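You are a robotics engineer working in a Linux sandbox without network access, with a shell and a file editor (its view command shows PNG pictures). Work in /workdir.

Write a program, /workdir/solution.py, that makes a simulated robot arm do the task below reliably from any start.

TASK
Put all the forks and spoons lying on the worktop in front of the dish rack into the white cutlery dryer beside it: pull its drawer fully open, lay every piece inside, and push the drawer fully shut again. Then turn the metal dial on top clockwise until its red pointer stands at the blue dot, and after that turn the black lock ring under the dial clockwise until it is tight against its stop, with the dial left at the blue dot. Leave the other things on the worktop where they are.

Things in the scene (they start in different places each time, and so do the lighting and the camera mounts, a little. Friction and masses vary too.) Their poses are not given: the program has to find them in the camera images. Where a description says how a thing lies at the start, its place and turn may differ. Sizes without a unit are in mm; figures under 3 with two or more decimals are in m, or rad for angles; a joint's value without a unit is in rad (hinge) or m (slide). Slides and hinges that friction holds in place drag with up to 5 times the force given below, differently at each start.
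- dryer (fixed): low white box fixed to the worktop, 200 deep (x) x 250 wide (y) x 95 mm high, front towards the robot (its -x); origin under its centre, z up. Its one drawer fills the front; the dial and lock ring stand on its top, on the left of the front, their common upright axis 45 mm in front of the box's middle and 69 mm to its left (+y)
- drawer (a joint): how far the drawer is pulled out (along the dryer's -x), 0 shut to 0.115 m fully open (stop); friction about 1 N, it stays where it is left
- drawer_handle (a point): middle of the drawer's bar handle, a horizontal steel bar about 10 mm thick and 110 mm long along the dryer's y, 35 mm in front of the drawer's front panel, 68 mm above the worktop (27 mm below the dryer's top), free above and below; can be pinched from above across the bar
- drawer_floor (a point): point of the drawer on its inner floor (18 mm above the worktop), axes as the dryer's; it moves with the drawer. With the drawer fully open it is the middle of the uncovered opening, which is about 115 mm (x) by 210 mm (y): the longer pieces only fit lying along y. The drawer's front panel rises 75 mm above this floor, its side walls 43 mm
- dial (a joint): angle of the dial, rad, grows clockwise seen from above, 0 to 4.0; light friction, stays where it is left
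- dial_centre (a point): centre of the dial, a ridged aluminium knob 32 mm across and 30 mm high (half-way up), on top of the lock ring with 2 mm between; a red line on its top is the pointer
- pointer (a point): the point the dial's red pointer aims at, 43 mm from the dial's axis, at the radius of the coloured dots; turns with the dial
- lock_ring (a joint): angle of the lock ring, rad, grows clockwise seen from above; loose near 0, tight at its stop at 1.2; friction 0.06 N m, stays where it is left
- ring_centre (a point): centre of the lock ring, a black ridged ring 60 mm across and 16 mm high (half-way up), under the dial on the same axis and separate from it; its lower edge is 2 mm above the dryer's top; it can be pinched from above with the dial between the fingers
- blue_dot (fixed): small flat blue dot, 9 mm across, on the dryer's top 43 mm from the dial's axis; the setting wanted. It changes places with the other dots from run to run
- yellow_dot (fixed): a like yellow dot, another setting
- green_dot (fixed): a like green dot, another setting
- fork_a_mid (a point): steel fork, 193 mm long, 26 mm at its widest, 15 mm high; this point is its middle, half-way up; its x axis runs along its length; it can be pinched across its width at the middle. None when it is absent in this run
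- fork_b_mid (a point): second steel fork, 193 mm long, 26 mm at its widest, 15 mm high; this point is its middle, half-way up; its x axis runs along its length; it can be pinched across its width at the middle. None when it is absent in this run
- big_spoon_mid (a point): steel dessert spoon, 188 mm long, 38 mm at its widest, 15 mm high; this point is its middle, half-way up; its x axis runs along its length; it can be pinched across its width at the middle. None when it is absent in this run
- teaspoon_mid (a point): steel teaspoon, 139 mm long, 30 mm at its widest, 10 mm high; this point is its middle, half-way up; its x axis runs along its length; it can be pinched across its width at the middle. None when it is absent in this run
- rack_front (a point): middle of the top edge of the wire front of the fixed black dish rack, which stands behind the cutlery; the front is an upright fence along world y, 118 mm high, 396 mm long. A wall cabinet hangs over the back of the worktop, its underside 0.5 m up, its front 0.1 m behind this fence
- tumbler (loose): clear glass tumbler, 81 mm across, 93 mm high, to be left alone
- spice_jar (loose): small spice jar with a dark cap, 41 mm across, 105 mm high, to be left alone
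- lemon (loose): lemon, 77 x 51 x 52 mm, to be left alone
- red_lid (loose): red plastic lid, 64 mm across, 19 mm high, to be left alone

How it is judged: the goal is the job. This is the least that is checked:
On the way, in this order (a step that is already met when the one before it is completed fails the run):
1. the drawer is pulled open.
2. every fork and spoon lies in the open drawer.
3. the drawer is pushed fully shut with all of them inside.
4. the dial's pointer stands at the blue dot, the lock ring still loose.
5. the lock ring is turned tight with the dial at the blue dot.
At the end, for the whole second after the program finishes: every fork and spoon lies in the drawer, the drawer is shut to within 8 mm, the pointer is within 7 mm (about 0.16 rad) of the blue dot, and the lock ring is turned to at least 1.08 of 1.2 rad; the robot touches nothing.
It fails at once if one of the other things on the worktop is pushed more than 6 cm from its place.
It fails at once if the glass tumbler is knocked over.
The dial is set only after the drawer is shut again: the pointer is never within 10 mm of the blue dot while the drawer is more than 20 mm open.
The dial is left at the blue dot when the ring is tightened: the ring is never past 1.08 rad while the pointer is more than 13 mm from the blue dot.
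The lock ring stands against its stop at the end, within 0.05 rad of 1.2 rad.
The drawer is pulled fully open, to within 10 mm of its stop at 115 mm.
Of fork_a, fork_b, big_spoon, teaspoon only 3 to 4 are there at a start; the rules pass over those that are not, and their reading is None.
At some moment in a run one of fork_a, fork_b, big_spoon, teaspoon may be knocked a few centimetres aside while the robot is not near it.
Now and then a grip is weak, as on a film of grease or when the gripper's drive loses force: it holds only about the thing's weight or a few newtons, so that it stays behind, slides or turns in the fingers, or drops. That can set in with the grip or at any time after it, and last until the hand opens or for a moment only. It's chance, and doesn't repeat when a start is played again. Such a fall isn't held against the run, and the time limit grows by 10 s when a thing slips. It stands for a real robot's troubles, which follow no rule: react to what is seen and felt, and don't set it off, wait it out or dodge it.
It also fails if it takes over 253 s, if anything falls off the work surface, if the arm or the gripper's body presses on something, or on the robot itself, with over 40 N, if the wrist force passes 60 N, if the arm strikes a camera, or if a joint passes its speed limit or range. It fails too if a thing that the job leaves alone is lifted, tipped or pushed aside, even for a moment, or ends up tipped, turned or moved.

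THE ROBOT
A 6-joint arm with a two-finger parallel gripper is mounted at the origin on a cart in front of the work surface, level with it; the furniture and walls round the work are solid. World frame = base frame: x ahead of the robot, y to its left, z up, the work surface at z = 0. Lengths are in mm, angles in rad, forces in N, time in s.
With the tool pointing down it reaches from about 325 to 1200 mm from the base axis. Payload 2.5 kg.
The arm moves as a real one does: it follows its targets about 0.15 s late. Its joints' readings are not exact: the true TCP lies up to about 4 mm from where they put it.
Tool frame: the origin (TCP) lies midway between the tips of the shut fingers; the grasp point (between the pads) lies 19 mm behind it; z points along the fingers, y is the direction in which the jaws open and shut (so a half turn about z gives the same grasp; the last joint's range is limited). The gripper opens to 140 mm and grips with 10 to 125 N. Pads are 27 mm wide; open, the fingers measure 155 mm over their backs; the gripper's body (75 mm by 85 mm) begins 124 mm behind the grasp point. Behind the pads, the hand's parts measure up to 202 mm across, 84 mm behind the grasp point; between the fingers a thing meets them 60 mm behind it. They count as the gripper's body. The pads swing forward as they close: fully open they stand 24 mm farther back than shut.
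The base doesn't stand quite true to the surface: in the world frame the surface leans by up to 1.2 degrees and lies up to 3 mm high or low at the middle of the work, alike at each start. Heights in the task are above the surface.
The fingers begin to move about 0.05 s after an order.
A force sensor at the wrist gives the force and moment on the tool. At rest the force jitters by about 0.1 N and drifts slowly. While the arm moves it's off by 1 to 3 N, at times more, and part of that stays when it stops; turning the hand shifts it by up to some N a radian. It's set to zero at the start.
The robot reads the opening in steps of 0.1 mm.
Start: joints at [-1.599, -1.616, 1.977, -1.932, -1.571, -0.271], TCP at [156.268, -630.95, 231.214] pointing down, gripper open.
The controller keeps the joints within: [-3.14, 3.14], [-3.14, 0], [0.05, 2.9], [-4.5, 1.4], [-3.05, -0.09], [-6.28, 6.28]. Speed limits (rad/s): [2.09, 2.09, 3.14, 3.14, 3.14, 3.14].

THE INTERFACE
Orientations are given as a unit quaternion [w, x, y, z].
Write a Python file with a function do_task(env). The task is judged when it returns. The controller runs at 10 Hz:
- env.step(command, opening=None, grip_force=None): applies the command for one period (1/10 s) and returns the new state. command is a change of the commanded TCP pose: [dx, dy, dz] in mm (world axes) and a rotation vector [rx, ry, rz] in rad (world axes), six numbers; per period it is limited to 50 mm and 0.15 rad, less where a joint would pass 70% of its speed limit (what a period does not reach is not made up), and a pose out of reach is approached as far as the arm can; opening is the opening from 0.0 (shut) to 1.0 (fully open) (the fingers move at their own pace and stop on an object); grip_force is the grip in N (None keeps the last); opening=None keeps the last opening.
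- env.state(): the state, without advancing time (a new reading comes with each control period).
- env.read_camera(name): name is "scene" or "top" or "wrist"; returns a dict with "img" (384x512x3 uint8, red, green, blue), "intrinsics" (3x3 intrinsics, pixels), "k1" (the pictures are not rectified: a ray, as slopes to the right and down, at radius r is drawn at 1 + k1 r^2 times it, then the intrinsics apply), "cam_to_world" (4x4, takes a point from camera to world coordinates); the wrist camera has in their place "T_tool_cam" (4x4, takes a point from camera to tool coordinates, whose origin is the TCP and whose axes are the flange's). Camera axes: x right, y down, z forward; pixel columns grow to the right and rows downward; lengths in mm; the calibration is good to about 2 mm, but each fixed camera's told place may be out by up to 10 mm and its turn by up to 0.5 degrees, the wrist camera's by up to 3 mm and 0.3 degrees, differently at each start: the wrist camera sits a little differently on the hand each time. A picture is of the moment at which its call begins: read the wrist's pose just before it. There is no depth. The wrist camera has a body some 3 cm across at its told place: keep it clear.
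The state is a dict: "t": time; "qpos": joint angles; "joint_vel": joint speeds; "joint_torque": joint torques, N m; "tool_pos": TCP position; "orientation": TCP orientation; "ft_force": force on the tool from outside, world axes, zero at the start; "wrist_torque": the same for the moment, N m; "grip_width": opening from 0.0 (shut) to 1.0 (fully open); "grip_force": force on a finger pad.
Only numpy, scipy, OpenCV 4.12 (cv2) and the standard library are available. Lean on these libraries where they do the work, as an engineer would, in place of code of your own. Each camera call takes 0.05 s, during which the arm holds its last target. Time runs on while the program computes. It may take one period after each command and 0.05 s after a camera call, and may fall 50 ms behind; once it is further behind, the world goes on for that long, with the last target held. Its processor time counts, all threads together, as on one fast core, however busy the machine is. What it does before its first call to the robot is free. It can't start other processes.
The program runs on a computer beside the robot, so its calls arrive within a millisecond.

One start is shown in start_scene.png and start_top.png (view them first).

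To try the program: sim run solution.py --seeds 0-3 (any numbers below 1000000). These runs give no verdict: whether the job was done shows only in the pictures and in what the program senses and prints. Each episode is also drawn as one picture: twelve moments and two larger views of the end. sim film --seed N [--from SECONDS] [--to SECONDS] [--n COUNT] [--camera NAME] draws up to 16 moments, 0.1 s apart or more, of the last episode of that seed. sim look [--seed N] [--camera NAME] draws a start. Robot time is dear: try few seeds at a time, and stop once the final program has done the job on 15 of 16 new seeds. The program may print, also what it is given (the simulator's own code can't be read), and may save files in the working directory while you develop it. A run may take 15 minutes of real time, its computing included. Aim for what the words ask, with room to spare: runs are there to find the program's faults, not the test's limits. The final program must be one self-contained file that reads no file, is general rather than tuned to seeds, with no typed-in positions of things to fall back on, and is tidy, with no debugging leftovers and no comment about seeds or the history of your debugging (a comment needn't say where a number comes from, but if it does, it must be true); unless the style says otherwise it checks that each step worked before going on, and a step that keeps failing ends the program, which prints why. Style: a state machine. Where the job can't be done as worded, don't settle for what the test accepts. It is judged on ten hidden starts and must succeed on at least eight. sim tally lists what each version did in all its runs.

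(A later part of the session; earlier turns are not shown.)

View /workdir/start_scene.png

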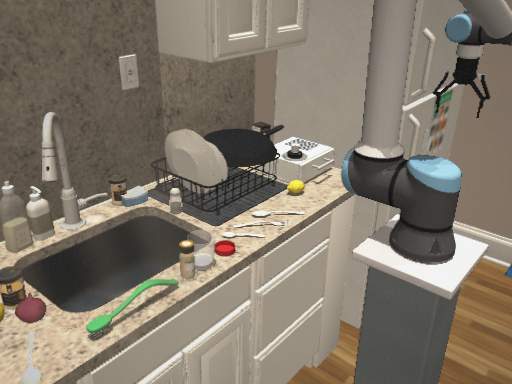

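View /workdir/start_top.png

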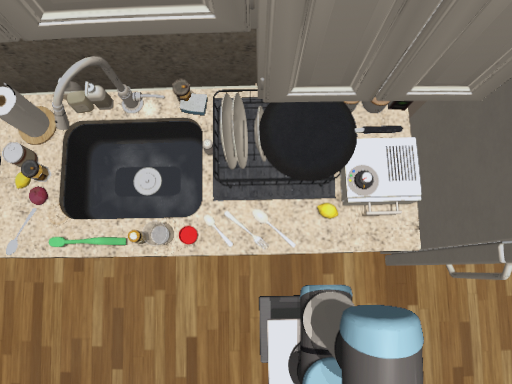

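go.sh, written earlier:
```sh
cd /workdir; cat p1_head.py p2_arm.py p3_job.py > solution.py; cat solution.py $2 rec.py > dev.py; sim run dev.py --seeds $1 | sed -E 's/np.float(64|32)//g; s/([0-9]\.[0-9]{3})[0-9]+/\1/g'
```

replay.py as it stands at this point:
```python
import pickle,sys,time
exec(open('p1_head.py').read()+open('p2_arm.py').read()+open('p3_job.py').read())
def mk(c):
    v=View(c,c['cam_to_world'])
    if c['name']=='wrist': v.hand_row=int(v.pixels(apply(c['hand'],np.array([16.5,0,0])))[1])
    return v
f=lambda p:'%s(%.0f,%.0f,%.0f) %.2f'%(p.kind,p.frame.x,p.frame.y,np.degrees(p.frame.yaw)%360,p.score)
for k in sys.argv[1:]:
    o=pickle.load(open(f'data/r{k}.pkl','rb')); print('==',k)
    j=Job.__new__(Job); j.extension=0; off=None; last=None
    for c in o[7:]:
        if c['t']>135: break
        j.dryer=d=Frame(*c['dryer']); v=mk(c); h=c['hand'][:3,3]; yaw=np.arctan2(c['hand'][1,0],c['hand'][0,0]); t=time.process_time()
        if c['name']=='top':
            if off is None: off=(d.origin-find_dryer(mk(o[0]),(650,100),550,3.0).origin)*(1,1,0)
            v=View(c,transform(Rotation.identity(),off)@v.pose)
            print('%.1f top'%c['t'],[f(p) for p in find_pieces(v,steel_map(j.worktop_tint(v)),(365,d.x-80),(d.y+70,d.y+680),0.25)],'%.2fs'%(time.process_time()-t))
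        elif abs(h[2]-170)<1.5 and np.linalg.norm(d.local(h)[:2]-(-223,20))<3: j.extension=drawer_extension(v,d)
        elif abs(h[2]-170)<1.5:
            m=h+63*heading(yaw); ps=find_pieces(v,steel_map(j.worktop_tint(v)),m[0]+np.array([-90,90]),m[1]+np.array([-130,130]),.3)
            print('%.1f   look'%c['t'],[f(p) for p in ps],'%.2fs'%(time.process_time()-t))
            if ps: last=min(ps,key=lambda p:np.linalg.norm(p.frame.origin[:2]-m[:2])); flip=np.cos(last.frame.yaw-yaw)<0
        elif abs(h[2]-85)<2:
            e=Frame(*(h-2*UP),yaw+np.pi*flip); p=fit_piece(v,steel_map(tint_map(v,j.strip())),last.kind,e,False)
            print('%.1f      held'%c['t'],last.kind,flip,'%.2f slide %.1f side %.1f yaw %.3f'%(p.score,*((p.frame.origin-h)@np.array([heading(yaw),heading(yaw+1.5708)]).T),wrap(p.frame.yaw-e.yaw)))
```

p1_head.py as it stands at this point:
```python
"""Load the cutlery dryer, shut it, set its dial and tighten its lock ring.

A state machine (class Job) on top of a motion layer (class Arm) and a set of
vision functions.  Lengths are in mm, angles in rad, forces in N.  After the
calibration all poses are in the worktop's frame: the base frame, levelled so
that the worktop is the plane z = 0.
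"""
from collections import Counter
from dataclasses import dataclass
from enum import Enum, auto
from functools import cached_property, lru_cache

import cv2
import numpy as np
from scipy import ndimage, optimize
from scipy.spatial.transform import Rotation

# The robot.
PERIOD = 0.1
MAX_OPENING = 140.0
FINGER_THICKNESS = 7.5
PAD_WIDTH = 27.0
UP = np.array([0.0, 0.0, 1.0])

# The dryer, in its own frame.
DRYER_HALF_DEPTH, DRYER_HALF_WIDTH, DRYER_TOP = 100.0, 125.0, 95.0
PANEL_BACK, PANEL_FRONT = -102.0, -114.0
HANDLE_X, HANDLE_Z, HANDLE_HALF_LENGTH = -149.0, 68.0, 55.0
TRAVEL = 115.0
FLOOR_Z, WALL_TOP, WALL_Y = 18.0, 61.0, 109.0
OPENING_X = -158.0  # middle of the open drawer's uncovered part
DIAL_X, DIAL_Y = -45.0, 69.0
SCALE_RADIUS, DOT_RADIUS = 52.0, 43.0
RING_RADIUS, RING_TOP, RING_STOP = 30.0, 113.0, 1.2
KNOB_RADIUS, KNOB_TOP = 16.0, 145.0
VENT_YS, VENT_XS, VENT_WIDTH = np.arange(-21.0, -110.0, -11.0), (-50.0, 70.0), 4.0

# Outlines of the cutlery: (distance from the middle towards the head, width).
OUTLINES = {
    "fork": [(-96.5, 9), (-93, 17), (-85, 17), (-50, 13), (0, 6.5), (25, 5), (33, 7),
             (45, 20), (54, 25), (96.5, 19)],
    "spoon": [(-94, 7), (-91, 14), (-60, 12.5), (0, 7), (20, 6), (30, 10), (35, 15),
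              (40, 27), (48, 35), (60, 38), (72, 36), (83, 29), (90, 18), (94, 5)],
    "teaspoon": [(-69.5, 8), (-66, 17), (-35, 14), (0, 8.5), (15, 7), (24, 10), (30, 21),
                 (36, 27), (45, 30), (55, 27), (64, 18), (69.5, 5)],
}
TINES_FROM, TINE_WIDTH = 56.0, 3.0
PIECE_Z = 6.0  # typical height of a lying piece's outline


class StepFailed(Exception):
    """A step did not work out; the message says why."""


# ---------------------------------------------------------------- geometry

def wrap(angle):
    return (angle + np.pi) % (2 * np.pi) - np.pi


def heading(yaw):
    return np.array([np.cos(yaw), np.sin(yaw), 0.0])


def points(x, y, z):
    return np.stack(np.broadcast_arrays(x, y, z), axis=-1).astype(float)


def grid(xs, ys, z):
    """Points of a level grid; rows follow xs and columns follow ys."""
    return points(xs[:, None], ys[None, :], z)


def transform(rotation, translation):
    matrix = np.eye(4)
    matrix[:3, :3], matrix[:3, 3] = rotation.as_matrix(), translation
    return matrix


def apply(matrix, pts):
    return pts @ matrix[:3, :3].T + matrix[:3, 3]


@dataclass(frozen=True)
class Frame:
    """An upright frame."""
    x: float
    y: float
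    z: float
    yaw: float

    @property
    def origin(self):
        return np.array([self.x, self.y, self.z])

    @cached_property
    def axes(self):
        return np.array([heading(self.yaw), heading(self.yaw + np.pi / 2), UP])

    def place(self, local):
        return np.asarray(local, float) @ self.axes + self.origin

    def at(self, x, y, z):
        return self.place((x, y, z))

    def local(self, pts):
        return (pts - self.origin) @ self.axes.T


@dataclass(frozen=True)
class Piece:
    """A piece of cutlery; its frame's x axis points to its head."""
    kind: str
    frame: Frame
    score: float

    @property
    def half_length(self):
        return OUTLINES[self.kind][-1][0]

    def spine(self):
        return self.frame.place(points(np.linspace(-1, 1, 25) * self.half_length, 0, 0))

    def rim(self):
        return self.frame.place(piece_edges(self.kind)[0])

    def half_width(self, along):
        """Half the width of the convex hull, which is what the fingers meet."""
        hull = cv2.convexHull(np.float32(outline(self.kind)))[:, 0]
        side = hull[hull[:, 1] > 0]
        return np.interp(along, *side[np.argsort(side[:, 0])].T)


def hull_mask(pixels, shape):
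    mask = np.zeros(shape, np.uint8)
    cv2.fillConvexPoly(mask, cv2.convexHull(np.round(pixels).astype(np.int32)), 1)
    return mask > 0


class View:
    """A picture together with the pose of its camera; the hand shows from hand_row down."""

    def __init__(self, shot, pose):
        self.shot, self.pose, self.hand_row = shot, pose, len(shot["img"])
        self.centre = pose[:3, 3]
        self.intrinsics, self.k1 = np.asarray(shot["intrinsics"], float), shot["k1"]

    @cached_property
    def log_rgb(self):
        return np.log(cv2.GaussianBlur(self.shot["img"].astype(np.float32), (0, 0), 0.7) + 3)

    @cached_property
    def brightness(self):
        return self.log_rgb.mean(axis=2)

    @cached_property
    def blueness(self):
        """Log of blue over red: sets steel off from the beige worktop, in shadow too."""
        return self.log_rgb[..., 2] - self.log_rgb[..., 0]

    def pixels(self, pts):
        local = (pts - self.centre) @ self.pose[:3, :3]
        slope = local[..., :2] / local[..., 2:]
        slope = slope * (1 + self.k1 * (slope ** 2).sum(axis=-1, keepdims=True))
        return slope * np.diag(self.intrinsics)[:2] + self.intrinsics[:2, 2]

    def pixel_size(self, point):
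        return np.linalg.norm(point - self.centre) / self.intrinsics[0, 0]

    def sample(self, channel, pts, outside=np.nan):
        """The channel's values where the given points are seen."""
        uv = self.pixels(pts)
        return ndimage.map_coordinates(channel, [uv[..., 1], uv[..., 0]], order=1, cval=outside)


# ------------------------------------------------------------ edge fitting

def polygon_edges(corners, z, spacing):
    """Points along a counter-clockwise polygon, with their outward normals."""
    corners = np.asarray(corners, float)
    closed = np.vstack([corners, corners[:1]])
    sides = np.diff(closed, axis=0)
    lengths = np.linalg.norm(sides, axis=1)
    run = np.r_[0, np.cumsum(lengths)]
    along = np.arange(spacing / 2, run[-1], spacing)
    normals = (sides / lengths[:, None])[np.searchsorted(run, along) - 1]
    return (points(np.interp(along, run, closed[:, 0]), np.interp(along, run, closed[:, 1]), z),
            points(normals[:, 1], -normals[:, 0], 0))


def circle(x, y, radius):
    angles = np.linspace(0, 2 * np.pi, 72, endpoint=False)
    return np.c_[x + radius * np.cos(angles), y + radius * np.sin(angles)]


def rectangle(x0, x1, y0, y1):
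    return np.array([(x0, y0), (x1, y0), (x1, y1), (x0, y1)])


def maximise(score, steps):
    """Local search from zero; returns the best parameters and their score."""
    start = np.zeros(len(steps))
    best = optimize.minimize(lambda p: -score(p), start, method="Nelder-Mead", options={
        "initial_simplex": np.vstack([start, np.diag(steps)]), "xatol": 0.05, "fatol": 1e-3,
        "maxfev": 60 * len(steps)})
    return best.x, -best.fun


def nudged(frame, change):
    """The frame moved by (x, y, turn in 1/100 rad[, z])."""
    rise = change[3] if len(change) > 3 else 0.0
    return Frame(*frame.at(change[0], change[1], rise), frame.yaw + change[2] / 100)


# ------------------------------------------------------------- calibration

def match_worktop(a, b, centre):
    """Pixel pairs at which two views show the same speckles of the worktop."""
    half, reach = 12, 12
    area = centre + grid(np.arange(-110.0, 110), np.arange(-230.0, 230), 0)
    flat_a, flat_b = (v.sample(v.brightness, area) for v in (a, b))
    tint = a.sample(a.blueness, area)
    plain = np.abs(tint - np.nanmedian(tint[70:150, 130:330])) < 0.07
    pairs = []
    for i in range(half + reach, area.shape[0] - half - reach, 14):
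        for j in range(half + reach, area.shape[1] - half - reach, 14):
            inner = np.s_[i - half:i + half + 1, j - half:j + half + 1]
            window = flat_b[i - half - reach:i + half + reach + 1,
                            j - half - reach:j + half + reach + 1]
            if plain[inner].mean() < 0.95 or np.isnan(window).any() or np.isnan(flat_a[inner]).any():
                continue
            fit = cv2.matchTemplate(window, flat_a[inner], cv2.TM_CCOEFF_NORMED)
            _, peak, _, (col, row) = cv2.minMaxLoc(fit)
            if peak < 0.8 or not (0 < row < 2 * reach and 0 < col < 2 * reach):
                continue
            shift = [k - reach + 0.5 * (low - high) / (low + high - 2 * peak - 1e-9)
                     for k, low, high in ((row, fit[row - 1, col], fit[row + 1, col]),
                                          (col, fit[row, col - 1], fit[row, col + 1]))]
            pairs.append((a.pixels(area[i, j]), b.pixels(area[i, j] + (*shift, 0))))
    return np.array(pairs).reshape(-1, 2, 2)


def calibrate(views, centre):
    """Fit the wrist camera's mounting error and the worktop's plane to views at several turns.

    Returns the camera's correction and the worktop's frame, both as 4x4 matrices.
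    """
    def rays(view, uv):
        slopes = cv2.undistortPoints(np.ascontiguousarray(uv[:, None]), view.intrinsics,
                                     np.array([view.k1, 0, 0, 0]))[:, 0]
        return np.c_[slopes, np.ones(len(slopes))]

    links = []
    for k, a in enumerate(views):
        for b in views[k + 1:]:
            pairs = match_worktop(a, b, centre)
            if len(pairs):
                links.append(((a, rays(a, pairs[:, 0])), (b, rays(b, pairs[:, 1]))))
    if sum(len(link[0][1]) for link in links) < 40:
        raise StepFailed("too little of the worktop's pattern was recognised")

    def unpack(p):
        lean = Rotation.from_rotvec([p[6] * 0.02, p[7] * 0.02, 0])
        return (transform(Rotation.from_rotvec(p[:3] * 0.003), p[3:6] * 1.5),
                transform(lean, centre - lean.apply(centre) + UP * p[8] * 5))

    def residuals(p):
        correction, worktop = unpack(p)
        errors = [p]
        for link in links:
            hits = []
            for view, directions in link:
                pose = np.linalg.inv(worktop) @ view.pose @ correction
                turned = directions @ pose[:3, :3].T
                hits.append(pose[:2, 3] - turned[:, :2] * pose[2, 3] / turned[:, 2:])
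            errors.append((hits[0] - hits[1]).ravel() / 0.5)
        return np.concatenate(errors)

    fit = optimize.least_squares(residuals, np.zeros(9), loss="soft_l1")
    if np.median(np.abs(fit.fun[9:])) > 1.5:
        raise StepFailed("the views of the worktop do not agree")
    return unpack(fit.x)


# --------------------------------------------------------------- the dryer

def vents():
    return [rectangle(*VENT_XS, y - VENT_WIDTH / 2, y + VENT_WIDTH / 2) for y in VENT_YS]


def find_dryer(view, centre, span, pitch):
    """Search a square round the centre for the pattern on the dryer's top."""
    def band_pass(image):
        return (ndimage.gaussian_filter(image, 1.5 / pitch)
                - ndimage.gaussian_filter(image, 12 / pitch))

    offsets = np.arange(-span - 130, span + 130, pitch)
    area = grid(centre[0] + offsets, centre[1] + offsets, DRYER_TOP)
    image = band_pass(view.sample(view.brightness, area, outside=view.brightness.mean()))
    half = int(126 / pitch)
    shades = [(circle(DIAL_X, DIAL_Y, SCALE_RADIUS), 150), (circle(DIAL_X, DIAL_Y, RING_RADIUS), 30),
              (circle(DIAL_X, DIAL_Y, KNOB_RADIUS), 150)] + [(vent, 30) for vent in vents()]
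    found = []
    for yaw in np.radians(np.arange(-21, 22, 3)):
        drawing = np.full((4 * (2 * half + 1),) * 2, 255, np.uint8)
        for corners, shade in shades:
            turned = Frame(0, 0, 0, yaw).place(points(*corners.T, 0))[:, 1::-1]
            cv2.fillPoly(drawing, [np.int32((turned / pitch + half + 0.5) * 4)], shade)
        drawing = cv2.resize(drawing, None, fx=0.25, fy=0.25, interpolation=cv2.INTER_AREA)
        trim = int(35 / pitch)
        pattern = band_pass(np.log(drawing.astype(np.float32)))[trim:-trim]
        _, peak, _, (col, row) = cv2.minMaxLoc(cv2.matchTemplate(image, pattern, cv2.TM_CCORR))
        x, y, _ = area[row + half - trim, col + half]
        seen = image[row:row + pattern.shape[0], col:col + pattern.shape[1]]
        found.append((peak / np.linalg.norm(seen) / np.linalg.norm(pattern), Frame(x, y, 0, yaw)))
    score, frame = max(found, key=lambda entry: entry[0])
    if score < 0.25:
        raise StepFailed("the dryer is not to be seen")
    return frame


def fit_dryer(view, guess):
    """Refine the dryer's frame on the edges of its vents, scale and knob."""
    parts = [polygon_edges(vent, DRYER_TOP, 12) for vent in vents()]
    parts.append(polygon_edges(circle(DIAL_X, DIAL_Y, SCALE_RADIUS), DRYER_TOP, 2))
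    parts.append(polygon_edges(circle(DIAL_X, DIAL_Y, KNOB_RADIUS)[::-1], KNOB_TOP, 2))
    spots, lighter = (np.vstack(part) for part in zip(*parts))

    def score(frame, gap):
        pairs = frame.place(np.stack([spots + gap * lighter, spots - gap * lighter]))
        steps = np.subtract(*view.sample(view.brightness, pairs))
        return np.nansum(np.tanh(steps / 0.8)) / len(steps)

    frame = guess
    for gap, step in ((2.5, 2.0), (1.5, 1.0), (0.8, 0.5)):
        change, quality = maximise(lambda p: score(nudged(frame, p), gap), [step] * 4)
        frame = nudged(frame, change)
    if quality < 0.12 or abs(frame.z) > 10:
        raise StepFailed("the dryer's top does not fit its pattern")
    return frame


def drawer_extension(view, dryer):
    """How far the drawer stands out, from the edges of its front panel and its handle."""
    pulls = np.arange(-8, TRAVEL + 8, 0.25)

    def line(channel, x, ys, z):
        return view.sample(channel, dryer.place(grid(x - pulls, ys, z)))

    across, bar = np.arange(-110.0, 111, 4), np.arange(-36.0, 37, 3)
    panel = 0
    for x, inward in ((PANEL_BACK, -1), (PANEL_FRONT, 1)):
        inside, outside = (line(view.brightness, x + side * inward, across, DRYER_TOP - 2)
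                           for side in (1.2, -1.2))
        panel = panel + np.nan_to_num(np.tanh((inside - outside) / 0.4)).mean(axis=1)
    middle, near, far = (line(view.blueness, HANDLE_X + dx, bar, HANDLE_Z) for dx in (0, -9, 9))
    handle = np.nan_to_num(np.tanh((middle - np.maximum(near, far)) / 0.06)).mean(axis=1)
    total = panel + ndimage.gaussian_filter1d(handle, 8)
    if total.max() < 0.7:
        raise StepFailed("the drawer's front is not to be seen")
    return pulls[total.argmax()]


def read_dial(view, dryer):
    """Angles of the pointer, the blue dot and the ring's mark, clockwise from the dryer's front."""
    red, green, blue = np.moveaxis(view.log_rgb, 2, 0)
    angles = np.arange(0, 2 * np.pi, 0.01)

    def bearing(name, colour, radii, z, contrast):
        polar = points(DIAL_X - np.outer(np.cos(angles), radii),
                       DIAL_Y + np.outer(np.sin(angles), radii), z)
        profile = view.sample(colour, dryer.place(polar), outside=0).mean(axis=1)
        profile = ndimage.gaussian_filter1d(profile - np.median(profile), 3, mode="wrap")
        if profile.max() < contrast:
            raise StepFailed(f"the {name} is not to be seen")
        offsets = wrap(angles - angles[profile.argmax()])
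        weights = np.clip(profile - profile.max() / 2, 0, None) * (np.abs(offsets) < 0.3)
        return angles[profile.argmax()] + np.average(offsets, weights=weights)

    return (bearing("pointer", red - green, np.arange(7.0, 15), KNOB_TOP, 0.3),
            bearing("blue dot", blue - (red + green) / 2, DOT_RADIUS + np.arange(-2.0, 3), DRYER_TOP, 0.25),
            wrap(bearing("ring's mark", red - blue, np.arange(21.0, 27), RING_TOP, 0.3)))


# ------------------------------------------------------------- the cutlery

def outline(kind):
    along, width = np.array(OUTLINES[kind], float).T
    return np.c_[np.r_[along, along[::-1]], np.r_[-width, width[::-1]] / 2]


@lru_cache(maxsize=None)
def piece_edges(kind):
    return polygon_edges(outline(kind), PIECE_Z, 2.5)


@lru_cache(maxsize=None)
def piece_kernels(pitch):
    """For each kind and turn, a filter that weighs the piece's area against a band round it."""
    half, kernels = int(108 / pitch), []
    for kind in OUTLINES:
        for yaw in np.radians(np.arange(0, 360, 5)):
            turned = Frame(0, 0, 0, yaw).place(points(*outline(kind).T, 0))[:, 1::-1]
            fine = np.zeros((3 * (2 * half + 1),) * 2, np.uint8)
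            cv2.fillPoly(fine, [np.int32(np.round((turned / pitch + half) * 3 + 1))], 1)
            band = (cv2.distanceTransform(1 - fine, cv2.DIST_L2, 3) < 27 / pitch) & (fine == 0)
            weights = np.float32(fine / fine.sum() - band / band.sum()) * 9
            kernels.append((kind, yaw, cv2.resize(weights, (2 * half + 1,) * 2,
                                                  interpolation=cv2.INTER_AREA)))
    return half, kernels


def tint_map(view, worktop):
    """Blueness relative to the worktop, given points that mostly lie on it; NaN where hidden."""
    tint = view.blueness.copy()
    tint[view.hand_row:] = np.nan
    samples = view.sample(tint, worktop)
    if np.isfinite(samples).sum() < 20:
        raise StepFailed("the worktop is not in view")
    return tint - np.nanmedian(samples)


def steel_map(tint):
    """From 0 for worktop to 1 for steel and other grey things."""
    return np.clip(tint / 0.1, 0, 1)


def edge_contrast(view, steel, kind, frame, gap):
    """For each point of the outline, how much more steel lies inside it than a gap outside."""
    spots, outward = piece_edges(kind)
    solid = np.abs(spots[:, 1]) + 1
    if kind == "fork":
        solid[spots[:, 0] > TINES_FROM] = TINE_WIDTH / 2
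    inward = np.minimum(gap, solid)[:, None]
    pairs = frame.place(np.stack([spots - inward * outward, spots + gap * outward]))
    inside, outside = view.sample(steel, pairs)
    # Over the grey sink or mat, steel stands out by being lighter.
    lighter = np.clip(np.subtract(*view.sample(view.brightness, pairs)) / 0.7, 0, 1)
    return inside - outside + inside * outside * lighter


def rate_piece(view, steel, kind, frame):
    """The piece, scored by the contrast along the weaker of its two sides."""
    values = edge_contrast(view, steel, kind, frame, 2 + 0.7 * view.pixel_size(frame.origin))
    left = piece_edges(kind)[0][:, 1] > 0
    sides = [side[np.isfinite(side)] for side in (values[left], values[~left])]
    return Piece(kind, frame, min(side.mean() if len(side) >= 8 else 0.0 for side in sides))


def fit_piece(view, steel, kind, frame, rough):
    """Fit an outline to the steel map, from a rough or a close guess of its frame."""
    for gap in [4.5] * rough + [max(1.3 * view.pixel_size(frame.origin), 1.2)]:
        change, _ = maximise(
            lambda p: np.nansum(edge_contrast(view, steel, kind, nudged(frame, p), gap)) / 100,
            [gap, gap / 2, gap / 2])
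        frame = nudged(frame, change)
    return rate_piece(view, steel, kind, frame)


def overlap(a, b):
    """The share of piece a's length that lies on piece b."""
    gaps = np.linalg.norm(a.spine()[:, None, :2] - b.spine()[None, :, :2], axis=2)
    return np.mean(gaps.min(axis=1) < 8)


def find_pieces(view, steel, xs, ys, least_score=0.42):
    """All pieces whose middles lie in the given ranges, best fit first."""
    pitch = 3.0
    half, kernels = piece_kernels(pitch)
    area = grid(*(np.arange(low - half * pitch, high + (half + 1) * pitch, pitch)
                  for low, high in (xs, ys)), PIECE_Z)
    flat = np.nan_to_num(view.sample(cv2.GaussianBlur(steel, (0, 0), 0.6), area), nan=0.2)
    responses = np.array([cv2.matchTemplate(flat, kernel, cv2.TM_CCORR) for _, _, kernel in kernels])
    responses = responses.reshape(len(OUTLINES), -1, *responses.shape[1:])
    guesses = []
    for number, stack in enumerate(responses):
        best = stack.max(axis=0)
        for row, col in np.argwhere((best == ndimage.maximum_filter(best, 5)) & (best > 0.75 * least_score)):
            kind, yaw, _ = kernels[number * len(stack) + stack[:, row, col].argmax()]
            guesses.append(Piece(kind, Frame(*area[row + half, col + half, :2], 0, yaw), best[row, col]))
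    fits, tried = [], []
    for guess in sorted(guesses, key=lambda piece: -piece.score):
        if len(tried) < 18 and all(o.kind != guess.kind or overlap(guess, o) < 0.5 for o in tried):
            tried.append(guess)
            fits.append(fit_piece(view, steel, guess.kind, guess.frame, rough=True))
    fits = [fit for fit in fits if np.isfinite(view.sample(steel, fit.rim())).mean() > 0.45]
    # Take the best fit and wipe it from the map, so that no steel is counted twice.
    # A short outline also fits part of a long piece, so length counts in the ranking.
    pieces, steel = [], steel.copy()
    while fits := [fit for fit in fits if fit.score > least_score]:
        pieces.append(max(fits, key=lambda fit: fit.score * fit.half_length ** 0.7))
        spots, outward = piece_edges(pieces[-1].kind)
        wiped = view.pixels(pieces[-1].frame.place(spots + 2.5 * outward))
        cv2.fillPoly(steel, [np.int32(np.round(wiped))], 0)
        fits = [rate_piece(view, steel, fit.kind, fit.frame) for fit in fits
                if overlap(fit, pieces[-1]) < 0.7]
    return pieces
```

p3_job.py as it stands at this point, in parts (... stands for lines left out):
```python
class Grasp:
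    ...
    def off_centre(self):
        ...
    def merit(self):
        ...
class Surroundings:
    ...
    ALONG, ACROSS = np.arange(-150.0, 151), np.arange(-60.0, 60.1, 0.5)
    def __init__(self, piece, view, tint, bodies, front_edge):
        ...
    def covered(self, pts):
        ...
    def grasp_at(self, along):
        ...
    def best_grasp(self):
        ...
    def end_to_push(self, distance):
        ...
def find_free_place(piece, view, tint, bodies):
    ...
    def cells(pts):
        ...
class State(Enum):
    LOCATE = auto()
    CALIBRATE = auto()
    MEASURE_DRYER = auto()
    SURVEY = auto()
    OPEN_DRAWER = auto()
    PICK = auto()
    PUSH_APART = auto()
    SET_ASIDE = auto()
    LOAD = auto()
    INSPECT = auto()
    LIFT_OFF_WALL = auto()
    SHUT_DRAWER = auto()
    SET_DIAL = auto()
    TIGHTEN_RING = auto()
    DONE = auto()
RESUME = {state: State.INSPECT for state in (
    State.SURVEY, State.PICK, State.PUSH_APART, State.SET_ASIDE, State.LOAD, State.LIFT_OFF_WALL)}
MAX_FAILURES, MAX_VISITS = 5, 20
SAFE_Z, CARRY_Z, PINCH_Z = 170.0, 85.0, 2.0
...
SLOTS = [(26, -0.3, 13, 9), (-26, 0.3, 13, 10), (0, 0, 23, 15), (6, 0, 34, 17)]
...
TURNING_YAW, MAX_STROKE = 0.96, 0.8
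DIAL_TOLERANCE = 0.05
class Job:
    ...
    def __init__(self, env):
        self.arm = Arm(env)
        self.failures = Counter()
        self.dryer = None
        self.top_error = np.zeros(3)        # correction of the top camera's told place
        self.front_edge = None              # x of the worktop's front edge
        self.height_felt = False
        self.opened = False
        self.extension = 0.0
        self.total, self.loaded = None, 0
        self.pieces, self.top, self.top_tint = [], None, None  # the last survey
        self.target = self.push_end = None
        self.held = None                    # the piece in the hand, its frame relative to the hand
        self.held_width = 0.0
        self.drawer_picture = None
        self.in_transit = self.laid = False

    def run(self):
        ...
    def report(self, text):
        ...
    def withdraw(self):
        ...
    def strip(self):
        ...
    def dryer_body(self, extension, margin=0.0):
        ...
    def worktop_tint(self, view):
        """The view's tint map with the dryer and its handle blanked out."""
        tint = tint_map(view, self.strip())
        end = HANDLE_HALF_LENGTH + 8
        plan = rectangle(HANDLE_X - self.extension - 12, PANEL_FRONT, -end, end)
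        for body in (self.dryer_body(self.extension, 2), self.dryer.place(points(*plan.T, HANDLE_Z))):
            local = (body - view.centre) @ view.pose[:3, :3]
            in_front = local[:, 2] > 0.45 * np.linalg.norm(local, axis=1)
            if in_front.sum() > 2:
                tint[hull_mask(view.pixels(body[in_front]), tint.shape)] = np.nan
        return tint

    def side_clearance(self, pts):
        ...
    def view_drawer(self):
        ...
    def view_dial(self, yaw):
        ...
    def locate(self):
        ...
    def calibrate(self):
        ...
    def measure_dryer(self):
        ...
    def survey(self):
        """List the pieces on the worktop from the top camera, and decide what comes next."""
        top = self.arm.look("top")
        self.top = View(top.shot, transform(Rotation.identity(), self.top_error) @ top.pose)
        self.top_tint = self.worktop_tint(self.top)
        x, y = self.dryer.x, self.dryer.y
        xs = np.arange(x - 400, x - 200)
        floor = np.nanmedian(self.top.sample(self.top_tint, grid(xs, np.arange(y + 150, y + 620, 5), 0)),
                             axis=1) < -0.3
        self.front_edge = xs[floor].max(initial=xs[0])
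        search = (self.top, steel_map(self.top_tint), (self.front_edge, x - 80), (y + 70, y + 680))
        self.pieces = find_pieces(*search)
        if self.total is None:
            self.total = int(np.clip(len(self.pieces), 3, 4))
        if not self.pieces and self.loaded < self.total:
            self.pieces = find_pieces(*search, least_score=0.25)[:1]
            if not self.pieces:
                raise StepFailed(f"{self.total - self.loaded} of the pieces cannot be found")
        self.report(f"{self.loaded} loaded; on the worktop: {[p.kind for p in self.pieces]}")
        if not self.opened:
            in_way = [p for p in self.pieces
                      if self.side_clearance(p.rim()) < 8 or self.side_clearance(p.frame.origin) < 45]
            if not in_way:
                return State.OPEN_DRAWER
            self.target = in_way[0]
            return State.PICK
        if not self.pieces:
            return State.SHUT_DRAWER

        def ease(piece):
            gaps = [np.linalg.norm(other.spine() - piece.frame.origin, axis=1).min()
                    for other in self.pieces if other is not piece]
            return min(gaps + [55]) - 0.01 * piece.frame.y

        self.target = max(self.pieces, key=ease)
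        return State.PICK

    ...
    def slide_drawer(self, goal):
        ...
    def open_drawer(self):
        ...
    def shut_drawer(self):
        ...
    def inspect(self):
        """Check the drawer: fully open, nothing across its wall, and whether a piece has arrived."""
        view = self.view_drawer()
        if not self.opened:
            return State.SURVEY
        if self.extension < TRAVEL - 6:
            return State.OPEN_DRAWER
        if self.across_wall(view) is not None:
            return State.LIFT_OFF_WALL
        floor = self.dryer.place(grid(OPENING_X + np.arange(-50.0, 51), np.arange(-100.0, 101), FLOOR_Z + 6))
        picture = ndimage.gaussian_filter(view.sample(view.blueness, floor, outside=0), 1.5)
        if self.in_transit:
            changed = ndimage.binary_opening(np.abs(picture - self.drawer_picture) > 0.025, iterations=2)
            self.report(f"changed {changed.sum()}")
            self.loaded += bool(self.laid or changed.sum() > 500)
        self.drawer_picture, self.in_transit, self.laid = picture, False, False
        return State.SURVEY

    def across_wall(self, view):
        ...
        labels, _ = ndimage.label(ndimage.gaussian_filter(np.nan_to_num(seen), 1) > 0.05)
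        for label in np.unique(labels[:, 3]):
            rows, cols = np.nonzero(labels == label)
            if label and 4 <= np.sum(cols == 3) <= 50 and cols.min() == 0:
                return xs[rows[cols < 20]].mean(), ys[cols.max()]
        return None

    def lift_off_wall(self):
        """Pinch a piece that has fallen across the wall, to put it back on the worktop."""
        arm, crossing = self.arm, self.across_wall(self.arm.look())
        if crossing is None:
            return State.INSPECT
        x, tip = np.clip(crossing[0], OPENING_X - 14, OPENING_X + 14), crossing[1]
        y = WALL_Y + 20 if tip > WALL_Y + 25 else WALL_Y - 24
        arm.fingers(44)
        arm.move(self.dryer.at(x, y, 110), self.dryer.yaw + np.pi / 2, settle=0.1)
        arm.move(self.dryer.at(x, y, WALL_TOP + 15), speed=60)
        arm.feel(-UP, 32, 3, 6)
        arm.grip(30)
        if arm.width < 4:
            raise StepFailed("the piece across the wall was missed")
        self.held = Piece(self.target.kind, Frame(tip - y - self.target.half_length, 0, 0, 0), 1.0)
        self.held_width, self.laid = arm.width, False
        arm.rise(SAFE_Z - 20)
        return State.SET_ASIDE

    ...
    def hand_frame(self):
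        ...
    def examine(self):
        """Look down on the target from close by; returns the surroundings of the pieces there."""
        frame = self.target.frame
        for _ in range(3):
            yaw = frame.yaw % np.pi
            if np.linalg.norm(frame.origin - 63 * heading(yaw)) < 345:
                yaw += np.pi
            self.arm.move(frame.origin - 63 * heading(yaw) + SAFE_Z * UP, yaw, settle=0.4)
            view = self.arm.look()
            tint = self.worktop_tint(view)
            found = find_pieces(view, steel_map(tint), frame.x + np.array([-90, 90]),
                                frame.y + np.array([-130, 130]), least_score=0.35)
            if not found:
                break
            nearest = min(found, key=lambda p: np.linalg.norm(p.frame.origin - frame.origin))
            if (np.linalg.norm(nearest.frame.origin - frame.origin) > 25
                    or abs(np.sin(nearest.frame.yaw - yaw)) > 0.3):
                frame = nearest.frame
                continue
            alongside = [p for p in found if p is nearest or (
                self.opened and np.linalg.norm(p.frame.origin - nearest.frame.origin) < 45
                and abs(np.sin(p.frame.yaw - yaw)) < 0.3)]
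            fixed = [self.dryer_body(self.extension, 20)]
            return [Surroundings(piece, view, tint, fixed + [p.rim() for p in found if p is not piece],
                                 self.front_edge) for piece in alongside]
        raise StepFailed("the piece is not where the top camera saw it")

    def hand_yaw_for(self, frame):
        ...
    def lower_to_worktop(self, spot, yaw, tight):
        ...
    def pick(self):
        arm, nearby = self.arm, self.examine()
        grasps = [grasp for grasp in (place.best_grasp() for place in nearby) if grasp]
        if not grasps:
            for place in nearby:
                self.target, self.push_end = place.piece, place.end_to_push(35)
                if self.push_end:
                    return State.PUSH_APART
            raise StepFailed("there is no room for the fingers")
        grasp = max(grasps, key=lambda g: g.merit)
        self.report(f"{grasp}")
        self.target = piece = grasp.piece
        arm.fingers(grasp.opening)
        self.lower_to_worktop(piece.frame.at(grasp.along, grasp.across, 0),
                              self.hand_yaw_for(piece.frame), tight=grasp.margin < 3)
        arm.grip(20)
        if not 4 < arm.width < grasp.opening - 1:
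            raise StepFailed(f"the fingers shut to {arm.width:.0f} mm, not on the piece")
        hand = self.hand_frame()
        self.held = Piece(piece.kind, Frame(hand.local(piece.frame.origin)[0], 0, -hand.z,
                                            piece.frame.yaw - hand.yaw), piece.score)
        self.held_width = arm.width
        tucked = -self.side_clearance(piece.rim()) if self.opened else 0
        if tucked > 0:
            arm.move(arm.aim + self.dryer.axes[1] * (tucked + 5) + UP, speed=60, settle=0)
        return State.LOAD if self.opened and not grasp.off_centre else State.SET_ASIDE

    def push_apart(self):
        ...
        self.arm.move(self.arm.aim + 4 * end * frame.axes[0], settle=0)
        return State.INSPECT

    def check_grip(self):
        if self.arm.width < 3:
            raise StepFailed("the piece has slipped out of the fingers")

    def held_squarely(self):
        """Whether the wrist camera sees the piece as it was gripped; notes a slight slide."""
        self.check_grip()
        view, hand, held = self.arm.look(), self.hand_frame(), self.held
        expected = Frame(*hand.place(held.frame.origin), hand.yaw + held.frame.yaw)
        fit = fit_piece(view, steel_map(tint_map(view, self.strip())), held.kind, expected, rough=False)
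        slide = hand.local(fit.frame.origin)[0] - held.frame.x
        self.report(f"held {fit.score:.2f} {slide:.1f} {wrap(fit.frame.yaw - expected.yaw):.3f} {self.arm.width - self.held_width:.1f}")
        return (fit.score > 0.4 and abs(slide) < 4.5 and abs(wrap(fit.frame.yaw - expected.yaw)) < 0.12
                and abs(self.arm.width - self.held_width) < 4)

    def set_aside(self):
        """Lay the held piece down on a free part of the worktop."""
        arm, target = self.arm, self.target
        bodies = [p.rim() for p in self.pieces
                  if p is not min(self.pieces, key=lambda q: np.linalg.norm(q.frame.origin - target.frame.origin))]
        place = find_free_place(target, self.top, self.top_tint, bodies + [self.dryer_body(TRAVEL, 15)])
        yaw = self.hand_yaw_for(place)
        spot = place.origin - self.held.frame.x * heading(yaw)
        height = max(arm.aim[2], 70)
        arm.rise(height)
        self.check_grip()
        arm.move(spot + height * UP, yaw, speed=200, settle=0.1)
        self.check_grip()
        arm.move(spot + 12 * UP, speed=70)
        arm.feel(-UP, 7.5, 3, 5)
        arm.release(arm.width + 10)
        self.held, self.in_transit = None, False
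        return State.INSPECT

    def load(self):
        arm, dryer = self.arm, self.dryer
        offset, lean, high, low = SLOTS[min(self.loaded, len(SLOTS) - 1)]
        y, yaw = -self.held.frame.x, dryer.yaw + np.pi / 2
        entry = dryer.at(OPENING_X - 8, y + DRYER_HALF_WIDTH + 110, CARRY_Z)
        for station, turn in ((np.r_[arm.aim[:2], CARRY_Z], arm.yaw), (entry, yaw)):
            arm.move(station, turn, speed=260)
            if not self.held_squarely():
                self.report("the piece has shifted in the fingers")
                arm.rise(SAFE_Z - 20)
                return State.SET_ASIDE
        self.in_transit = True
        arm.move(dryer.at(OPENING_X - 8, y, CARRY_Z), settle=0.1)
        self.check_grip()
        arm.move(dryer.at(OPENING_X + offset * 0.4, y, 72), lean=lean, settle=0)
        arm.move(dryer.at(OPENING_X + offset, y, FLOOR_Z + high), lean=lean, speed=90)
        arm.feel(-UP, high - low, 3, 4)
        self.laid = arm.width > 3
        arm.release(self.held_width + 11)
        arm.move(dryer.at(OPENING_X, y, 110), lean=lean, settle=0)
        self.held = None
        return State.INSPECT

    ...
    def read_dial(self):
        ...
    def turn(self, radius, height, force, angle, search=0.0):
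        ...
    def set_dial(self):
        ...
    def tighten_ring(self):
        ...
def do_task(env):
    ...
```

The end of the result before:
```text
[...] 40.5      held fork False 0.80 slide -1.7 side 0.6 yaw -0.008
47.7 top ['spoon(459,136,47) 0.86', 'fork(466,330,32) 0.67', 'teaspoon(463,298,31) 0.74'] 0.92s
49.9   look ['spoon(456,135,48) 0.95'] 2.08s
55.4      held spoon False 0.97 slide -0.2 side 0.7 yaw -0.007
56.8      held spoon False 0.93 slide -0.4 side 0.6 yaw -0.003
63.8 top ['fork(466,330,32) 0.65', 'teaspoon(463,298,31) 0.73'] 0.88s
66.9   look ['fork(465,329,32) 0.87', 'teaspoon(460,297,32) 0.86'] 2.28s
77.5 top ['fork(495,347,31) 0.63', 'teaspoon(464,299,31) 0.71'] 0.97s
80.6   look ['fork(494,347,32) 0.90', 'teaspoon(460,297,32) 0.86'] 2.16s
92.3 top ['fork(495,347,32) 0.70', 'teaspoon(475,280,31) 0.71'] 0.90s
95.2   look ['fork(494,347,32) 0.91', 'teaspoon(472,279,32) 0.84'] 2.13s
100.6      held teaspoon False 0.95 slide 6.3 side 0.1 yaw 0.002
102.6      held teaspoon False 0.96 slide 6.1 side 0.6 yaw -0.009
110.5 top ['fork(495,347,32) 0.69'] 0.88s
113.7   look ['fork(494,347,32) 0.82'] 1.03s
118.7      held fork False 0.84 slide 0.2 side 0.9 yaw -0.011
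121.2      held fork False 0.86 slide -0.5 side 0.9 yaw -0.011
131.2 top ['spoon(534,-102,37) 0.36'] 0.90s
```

```bash
cd /workdir; python3 - <<'E'
s=open('p1_head.py').read()
s=s.replace('''    frame: Frame
    score: float

    @property
    def half_length''','''    frame: Frame
    score: float = 1.0  # how well its outline fits the picture
    seen: float = 1.0   # the share of its outline that is in view

    @property
    def half_length''')
s=s.replace('''    return Piece(kind, frame, min(side.mean() if len(side) >= 8 else 0.0 for side in sides))''','''    score = min(side.mean() if len(side) >= 8 else 0.0 for side in sides)
    return Piece(kind, frame, score, np.isfinite(values).mean())''')
s=s.replace('''    fits = [fit for fit in fits if np.isfinite(view.sample(steel, fit.rim())).mean() > 0.45]
''','')
s=s.replace("if fit.score > least_score]:","if fit.score > least_score and fit.seen > 0.45]:").replace("fit.score * fit.half_length ** 0.7","fit.score * (fit.seen * fit.half_length) ** 0.7")
open('p1_head.py','w').write(s)

s=open('p3_job.py').read()
s=s.replace("self.dryer_body(self.extension, 2)","self.dryer_body(self.extension, 6)")
s=s.replace("(self.front_edge, x - 80)","(self.front_edge - 15, x - 80)")
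s=s.replace('''            if (np.linalg.norm(nearest.frame.origin - frame.origin) > 25
                    or''','''            if (np.linalg.norm(nearest.frame.origin - frame.origin) > 15
                    or''')
s=s.replace("self.opened and np.linalg.norm(p.frame.origin - nearest.frame.origin) < 45\n                and abs","self.opened and p.seen > 0.97 and p.score > 0.6\n                and np.linalg.norm(p.frame.origin - nearest.frame.origin) < 45\n                and abs")
a=s.index("    def held_squarely("); b=s.index("    def set_aside(")
s=s[:a]+'''    def held_squarely(self):
        """Whether the wrist camera sees the piece much as it was gripped; notes a slight slide."""
        self.check_grip()
        view, hand, held = self.arm.look(), self.hand_frame(), self.held
        steel = steel_map(tint_map(view, self.strip()))
        guesses = [Frame(*hand.at(held.frame.x + slide, 0, held.frame.z), hand.yaw + held.frame.yaw)
                   for slide in np.arange(-14, 15, 2)]
        guess = max(guesses, key=lambda frame: rate_piece(view, steel, held.kind, frame).score)
        fit = fit_piece(view, steel, held.kind, guess, rough=False)
        self.held_slide = hand.local(fit.frame.origin)[0] - held.frame.x
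        self.report(f"held {fit.score:.2f} {self.held_slide:.1f} {wrap(fit.frame.yaw - guess.yaw):.3f} {self.arm.width - self.held_width:.1f}")
        return (fit.score > 0.45 and abs(self.held_slide) < 5.5
                and abs(wrap(fit.frame.yaw - guess.yaw)) < 0.12)

'''+s[b:]
s=s.replace('''                self.report("the piece has shifted in the fingers")
''','''                self.report("the piece has shifted in the fingers")
                self.failures[State.LOAD] += 1
''')
s=s.replace('''        self.in_transit = True
''','''        self.in_transit = True
        y -= self.held_slide
''')
s=s.replace("self.held_width = 0.0","self.held_width = self.held_slide = 0.0").replace("self.drawer_picture = None","self.empty_drawer = self.last_drawer = None  # views into the open drawer")
s=s.replace("piece.frame.yaw - hand.yaw), piece.score)","piece.frame.yaw - hand.yaw))").replace("0, 0, 0), 1.0)","0, 0, 0))")
a=s.index("        if self.across_wall(view) is not None:"); b=s.index("    def lift_off_wall(")
s=s[:a]+'''        self.empty_drawer = self.empty_drawer or view
        if self.across_wall(view) is not None:
            return State.LIFT_OFF_WALL
        if self.in_transit:
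            change = self.tint_change(view, self.last_drawer, OPENING_X + np.arange(-50.0, 51),
                                      np.arange(-100.0, 101), FLOOR_Z + PIECE_Z)
            arrived = ndimage.binary_opening(np.abs(change) > 0.025, iterations=2).sum() > 600
            self.report(f"changed {ndimage.binary_opening(np.abs(change) > 0.025, iterations=2).sum()}")
            self.loaded += bool(self.laid or arrived)
        self.last_drawer, self.in_transit, self.laid = view, False, False
        return State.SURVEY

    def tint_change(self, view, earlier, xs, ys, z):
        """How much bluer a patch in the dryer's frame is than in an earlier view from the same place."""
        patch = self.dryer.place(grid(xs, ys, z))
        now, before = (v.sample(v.blueness, patch, outside=0) for v in (view, earlier))
        return ndimage.gaussian_filter(now - before, 1.5)

    def across_wall(self, view):
        """Where steel sticks out over the drawer's left wall: its x and its outermost y, or None."""
        xs, ys = OPENING_X + np.arange(-50.0, 51), np.arange(WALL_Y + 3, WALL_Y + 130)
        labels, _ = ndimage.label(self.tint_change(view, self.empty_drawer, xs, ys, WALL_TOP + 2) > 0.055)
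        for label in np.unique(labels[:, 0]):
            rows, cols = np.nonzero(labels == label)
            if label and np.sum(cols == 3) >= 4:
                return xs[rows[cols < 20]].mean(), ys[cols.max()]
        return None

'''+s[b:]
open('p3_job.py','w').write(s)
E
cat > f.sh <<'E'
grep -vE ' s  (SURVEY|INSPECT|PICK|LOAD|LOCATE|CALIBRATE|MEASURE_DRYER)$' | sed 's/Grasp(piece=Piece(kind=//; s/frame=Frame//; s/z=(0.0), //; s/[()]//g'
E
bash go.sh 11,20 | bash f.sh
```

```text
seed 11: ran 137.98 s, 4.28 s of it while the program computed
  peaks forces smoothed over 0.04 s; joint_speed as a share of its limit: {'wrist_N': 22.96, 'joint_speed': 0.49}
  printed:
      17.5 s  0 loaded; on the worktop: ['spoon', 'fork', 'teaspoon']
      21.0 s  'teaspoon', x=436.755, y=-79.656, yaw=5.243, score=0.938, seen=1.0, along=0.0, across=0.0, opening=40.310, margin=7
      26.7 s  SET_ASIDE
      35.6 s  0 loaded; on the worktop: ['spoon', 'fork', 'teaspoon']
      35.6 s  OPEN_DRAWER
      47.8 s  0 loaded; on the worktop: ['spoon', 'fork', 'teaspoon']
      51.0 s  'teaspoon', x=478.400, y=11.742, yaw=5.120, score=0.815, seen=1.0, along=0.0, across=0.0, opening=40.310, margin=7
      56.1 s  held 0.95 0.9 -0.005 0.0
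      57.2 s  held 0.93 0.8 0.002 0.0
      64.5 s  changed 2188
      64.5 s  1 loaded; on the worktop: ['spoon', 'fork']
      66.7 s  'spoon', x=458.436, y=144.405, yaw=0.609, score=0.962, seen=0.963, along=np.int640, across=0.0, opening=44.609, margin=7
      71.7 s  held 0.95 -0.7 0.000 0.0
      73.2 s  held 0.96 -0.6 0.001 0.0
      80.2 s  changed 2858
      80.3 s  2 loaded; on the worktop: ['fork']
      83.2 s  'fork', x=471.464, y=328.306, yaw=0.642, score=0.892, seen=0.952, along=0.0, across=0.0, opening=36.795, margin=7
      88.1 s  held 0.85 -0.8 -0.013 0.0
      90.4 s  held 0.81 -1.4 -0.015 0.0
      98.3 s  changed 2375
      98.4 s  3 loaded; on the worktop: []
      98.4 s  SHUT_DRAWER
     110.7 s  SET_DIAL
     112.5 s  pointer 1.05, blue dot 2.39, ring 0.06 rad
     118.1 s  pointer 1.72, blue dot 2.39, ring 0.06 rad
     123.6 s  pointer 2.39, blue dot 2.39, ring 0.06 rad
     123.6 s  TIGHTEN_RING
     124.3 s  pointer 2.39, blue dot 2.39, ring 0.06 rad
     130.0 s  pointer 2.39, blue dot 2.39, ring 0.63 rad
     136.6 s  pointer 2.39, blue dot 2.39, ring 1.20 rad
     136.6 s  done: 3 pieces in the shut drawer, dial set, ring tight
    KEY 31585 36
seed 20: ran 141.7 s, 5.1 s of it while the program computed
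  peaks forces smoothed over 0.04 s; joint_speed as a share of its limit: {'wrist_N': 20.28, 'joint_speed': 0.51}
  printed:
      17.0 s  0 loaded; on the worktop: ['spoon', 'fork', 'fork', 'teaspoon']
      17.0 s  OPEN_DRAWER
      29.5 s  0 loaded; on the worktop: ['spoon', 'fork', 'fork', 'teaspoon']
      32.0 s  'fork', x=463.244, y=9.824, yaw=4.358, score=0.931, seen=0.893, along=0.0, across=0.0, opening=36.795, margin=7
      40.4 s  held 0.95 -0.0 -0.010 0.0
      41.3 s  held 0.89 -0.1 0.002 0.0
      48.7 s  changed 2539
      48.8 s  1 loaded; on the worktop: ['spoon', 'fork', 'teaspoon']
      51.7 s  'spoon', x=451.612, y=323.763, yaw=0.965, score=0.978, seen=0.945, along=np.int640, across=0.0, opening=44.609, margin=7
      56.9 s  held 0.95 -0.6 -0.000 0.0
      59.3 s  held 0.93 -1.0 -0.005 0.0
      66.5 s  changed 3373
      66.6 s  2 loaded; on the worktop: ['fork', 'teaspoon']
      69.3 s  'fork', x=465.703, y=232.172, yaw=0.865, score=0.823, seen=0.940, along=30.0, across=1.678, opening=35.071, margin=3.642
      74.3 s  held 0.75 -1.1 0.013 0.0
      76.1 s  held 0.68 -0.9 0.019 0.0
      84.2 s  changed 3268
      84.3 s  3 loaded; on the worktop: ['teaspoon']
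      86.7 s  'teaspoon', x=458.585, y=180.625, yaw=3.897, score=0.945, seen=1.0, along=0.0, across=0.0, opening=40.310, margin=7
      91.8 s  held 0.93 1.8 -0.015 0.0
      93.2 s  held 0.89 2.0 -0.012 0.0
     103.5 s  changed 3929
     103.5 s  4 loaded; on the worktop: []
     103.5 s  SHUT_DRAWER
     115.5 s  SET_DIAL
     117.3 s  pointer 0.99, blue dot 1.99, ring 0.12 rad
     122.5 s  pointer 1.49, blue dot 1.98, ring 0.12 rad
     127.6 s  pointer 1.98, blue dot 1.99, ring 0.12 rad
     127.6 s  TIGHTEN_RING
     128.2 s  pointer 1.98, blue dot 1.99, ring 0.11 rad
     133.9 s  pointer 1.99, blue dot 1.99, ring 0.66 rad
     140.3 s  pointer 1.99, blue dot 1.99, ring 1.20 rad
     140.3 s  done: 4 pieces in the shut drawer, dial set, ring tight
    KEY 34685 38
seed 11 drawn, picture: /workdir/pics/film_21_11.png
seed 20 drawn, picture: /workdir/pics/film_21_20.png
2 run
```

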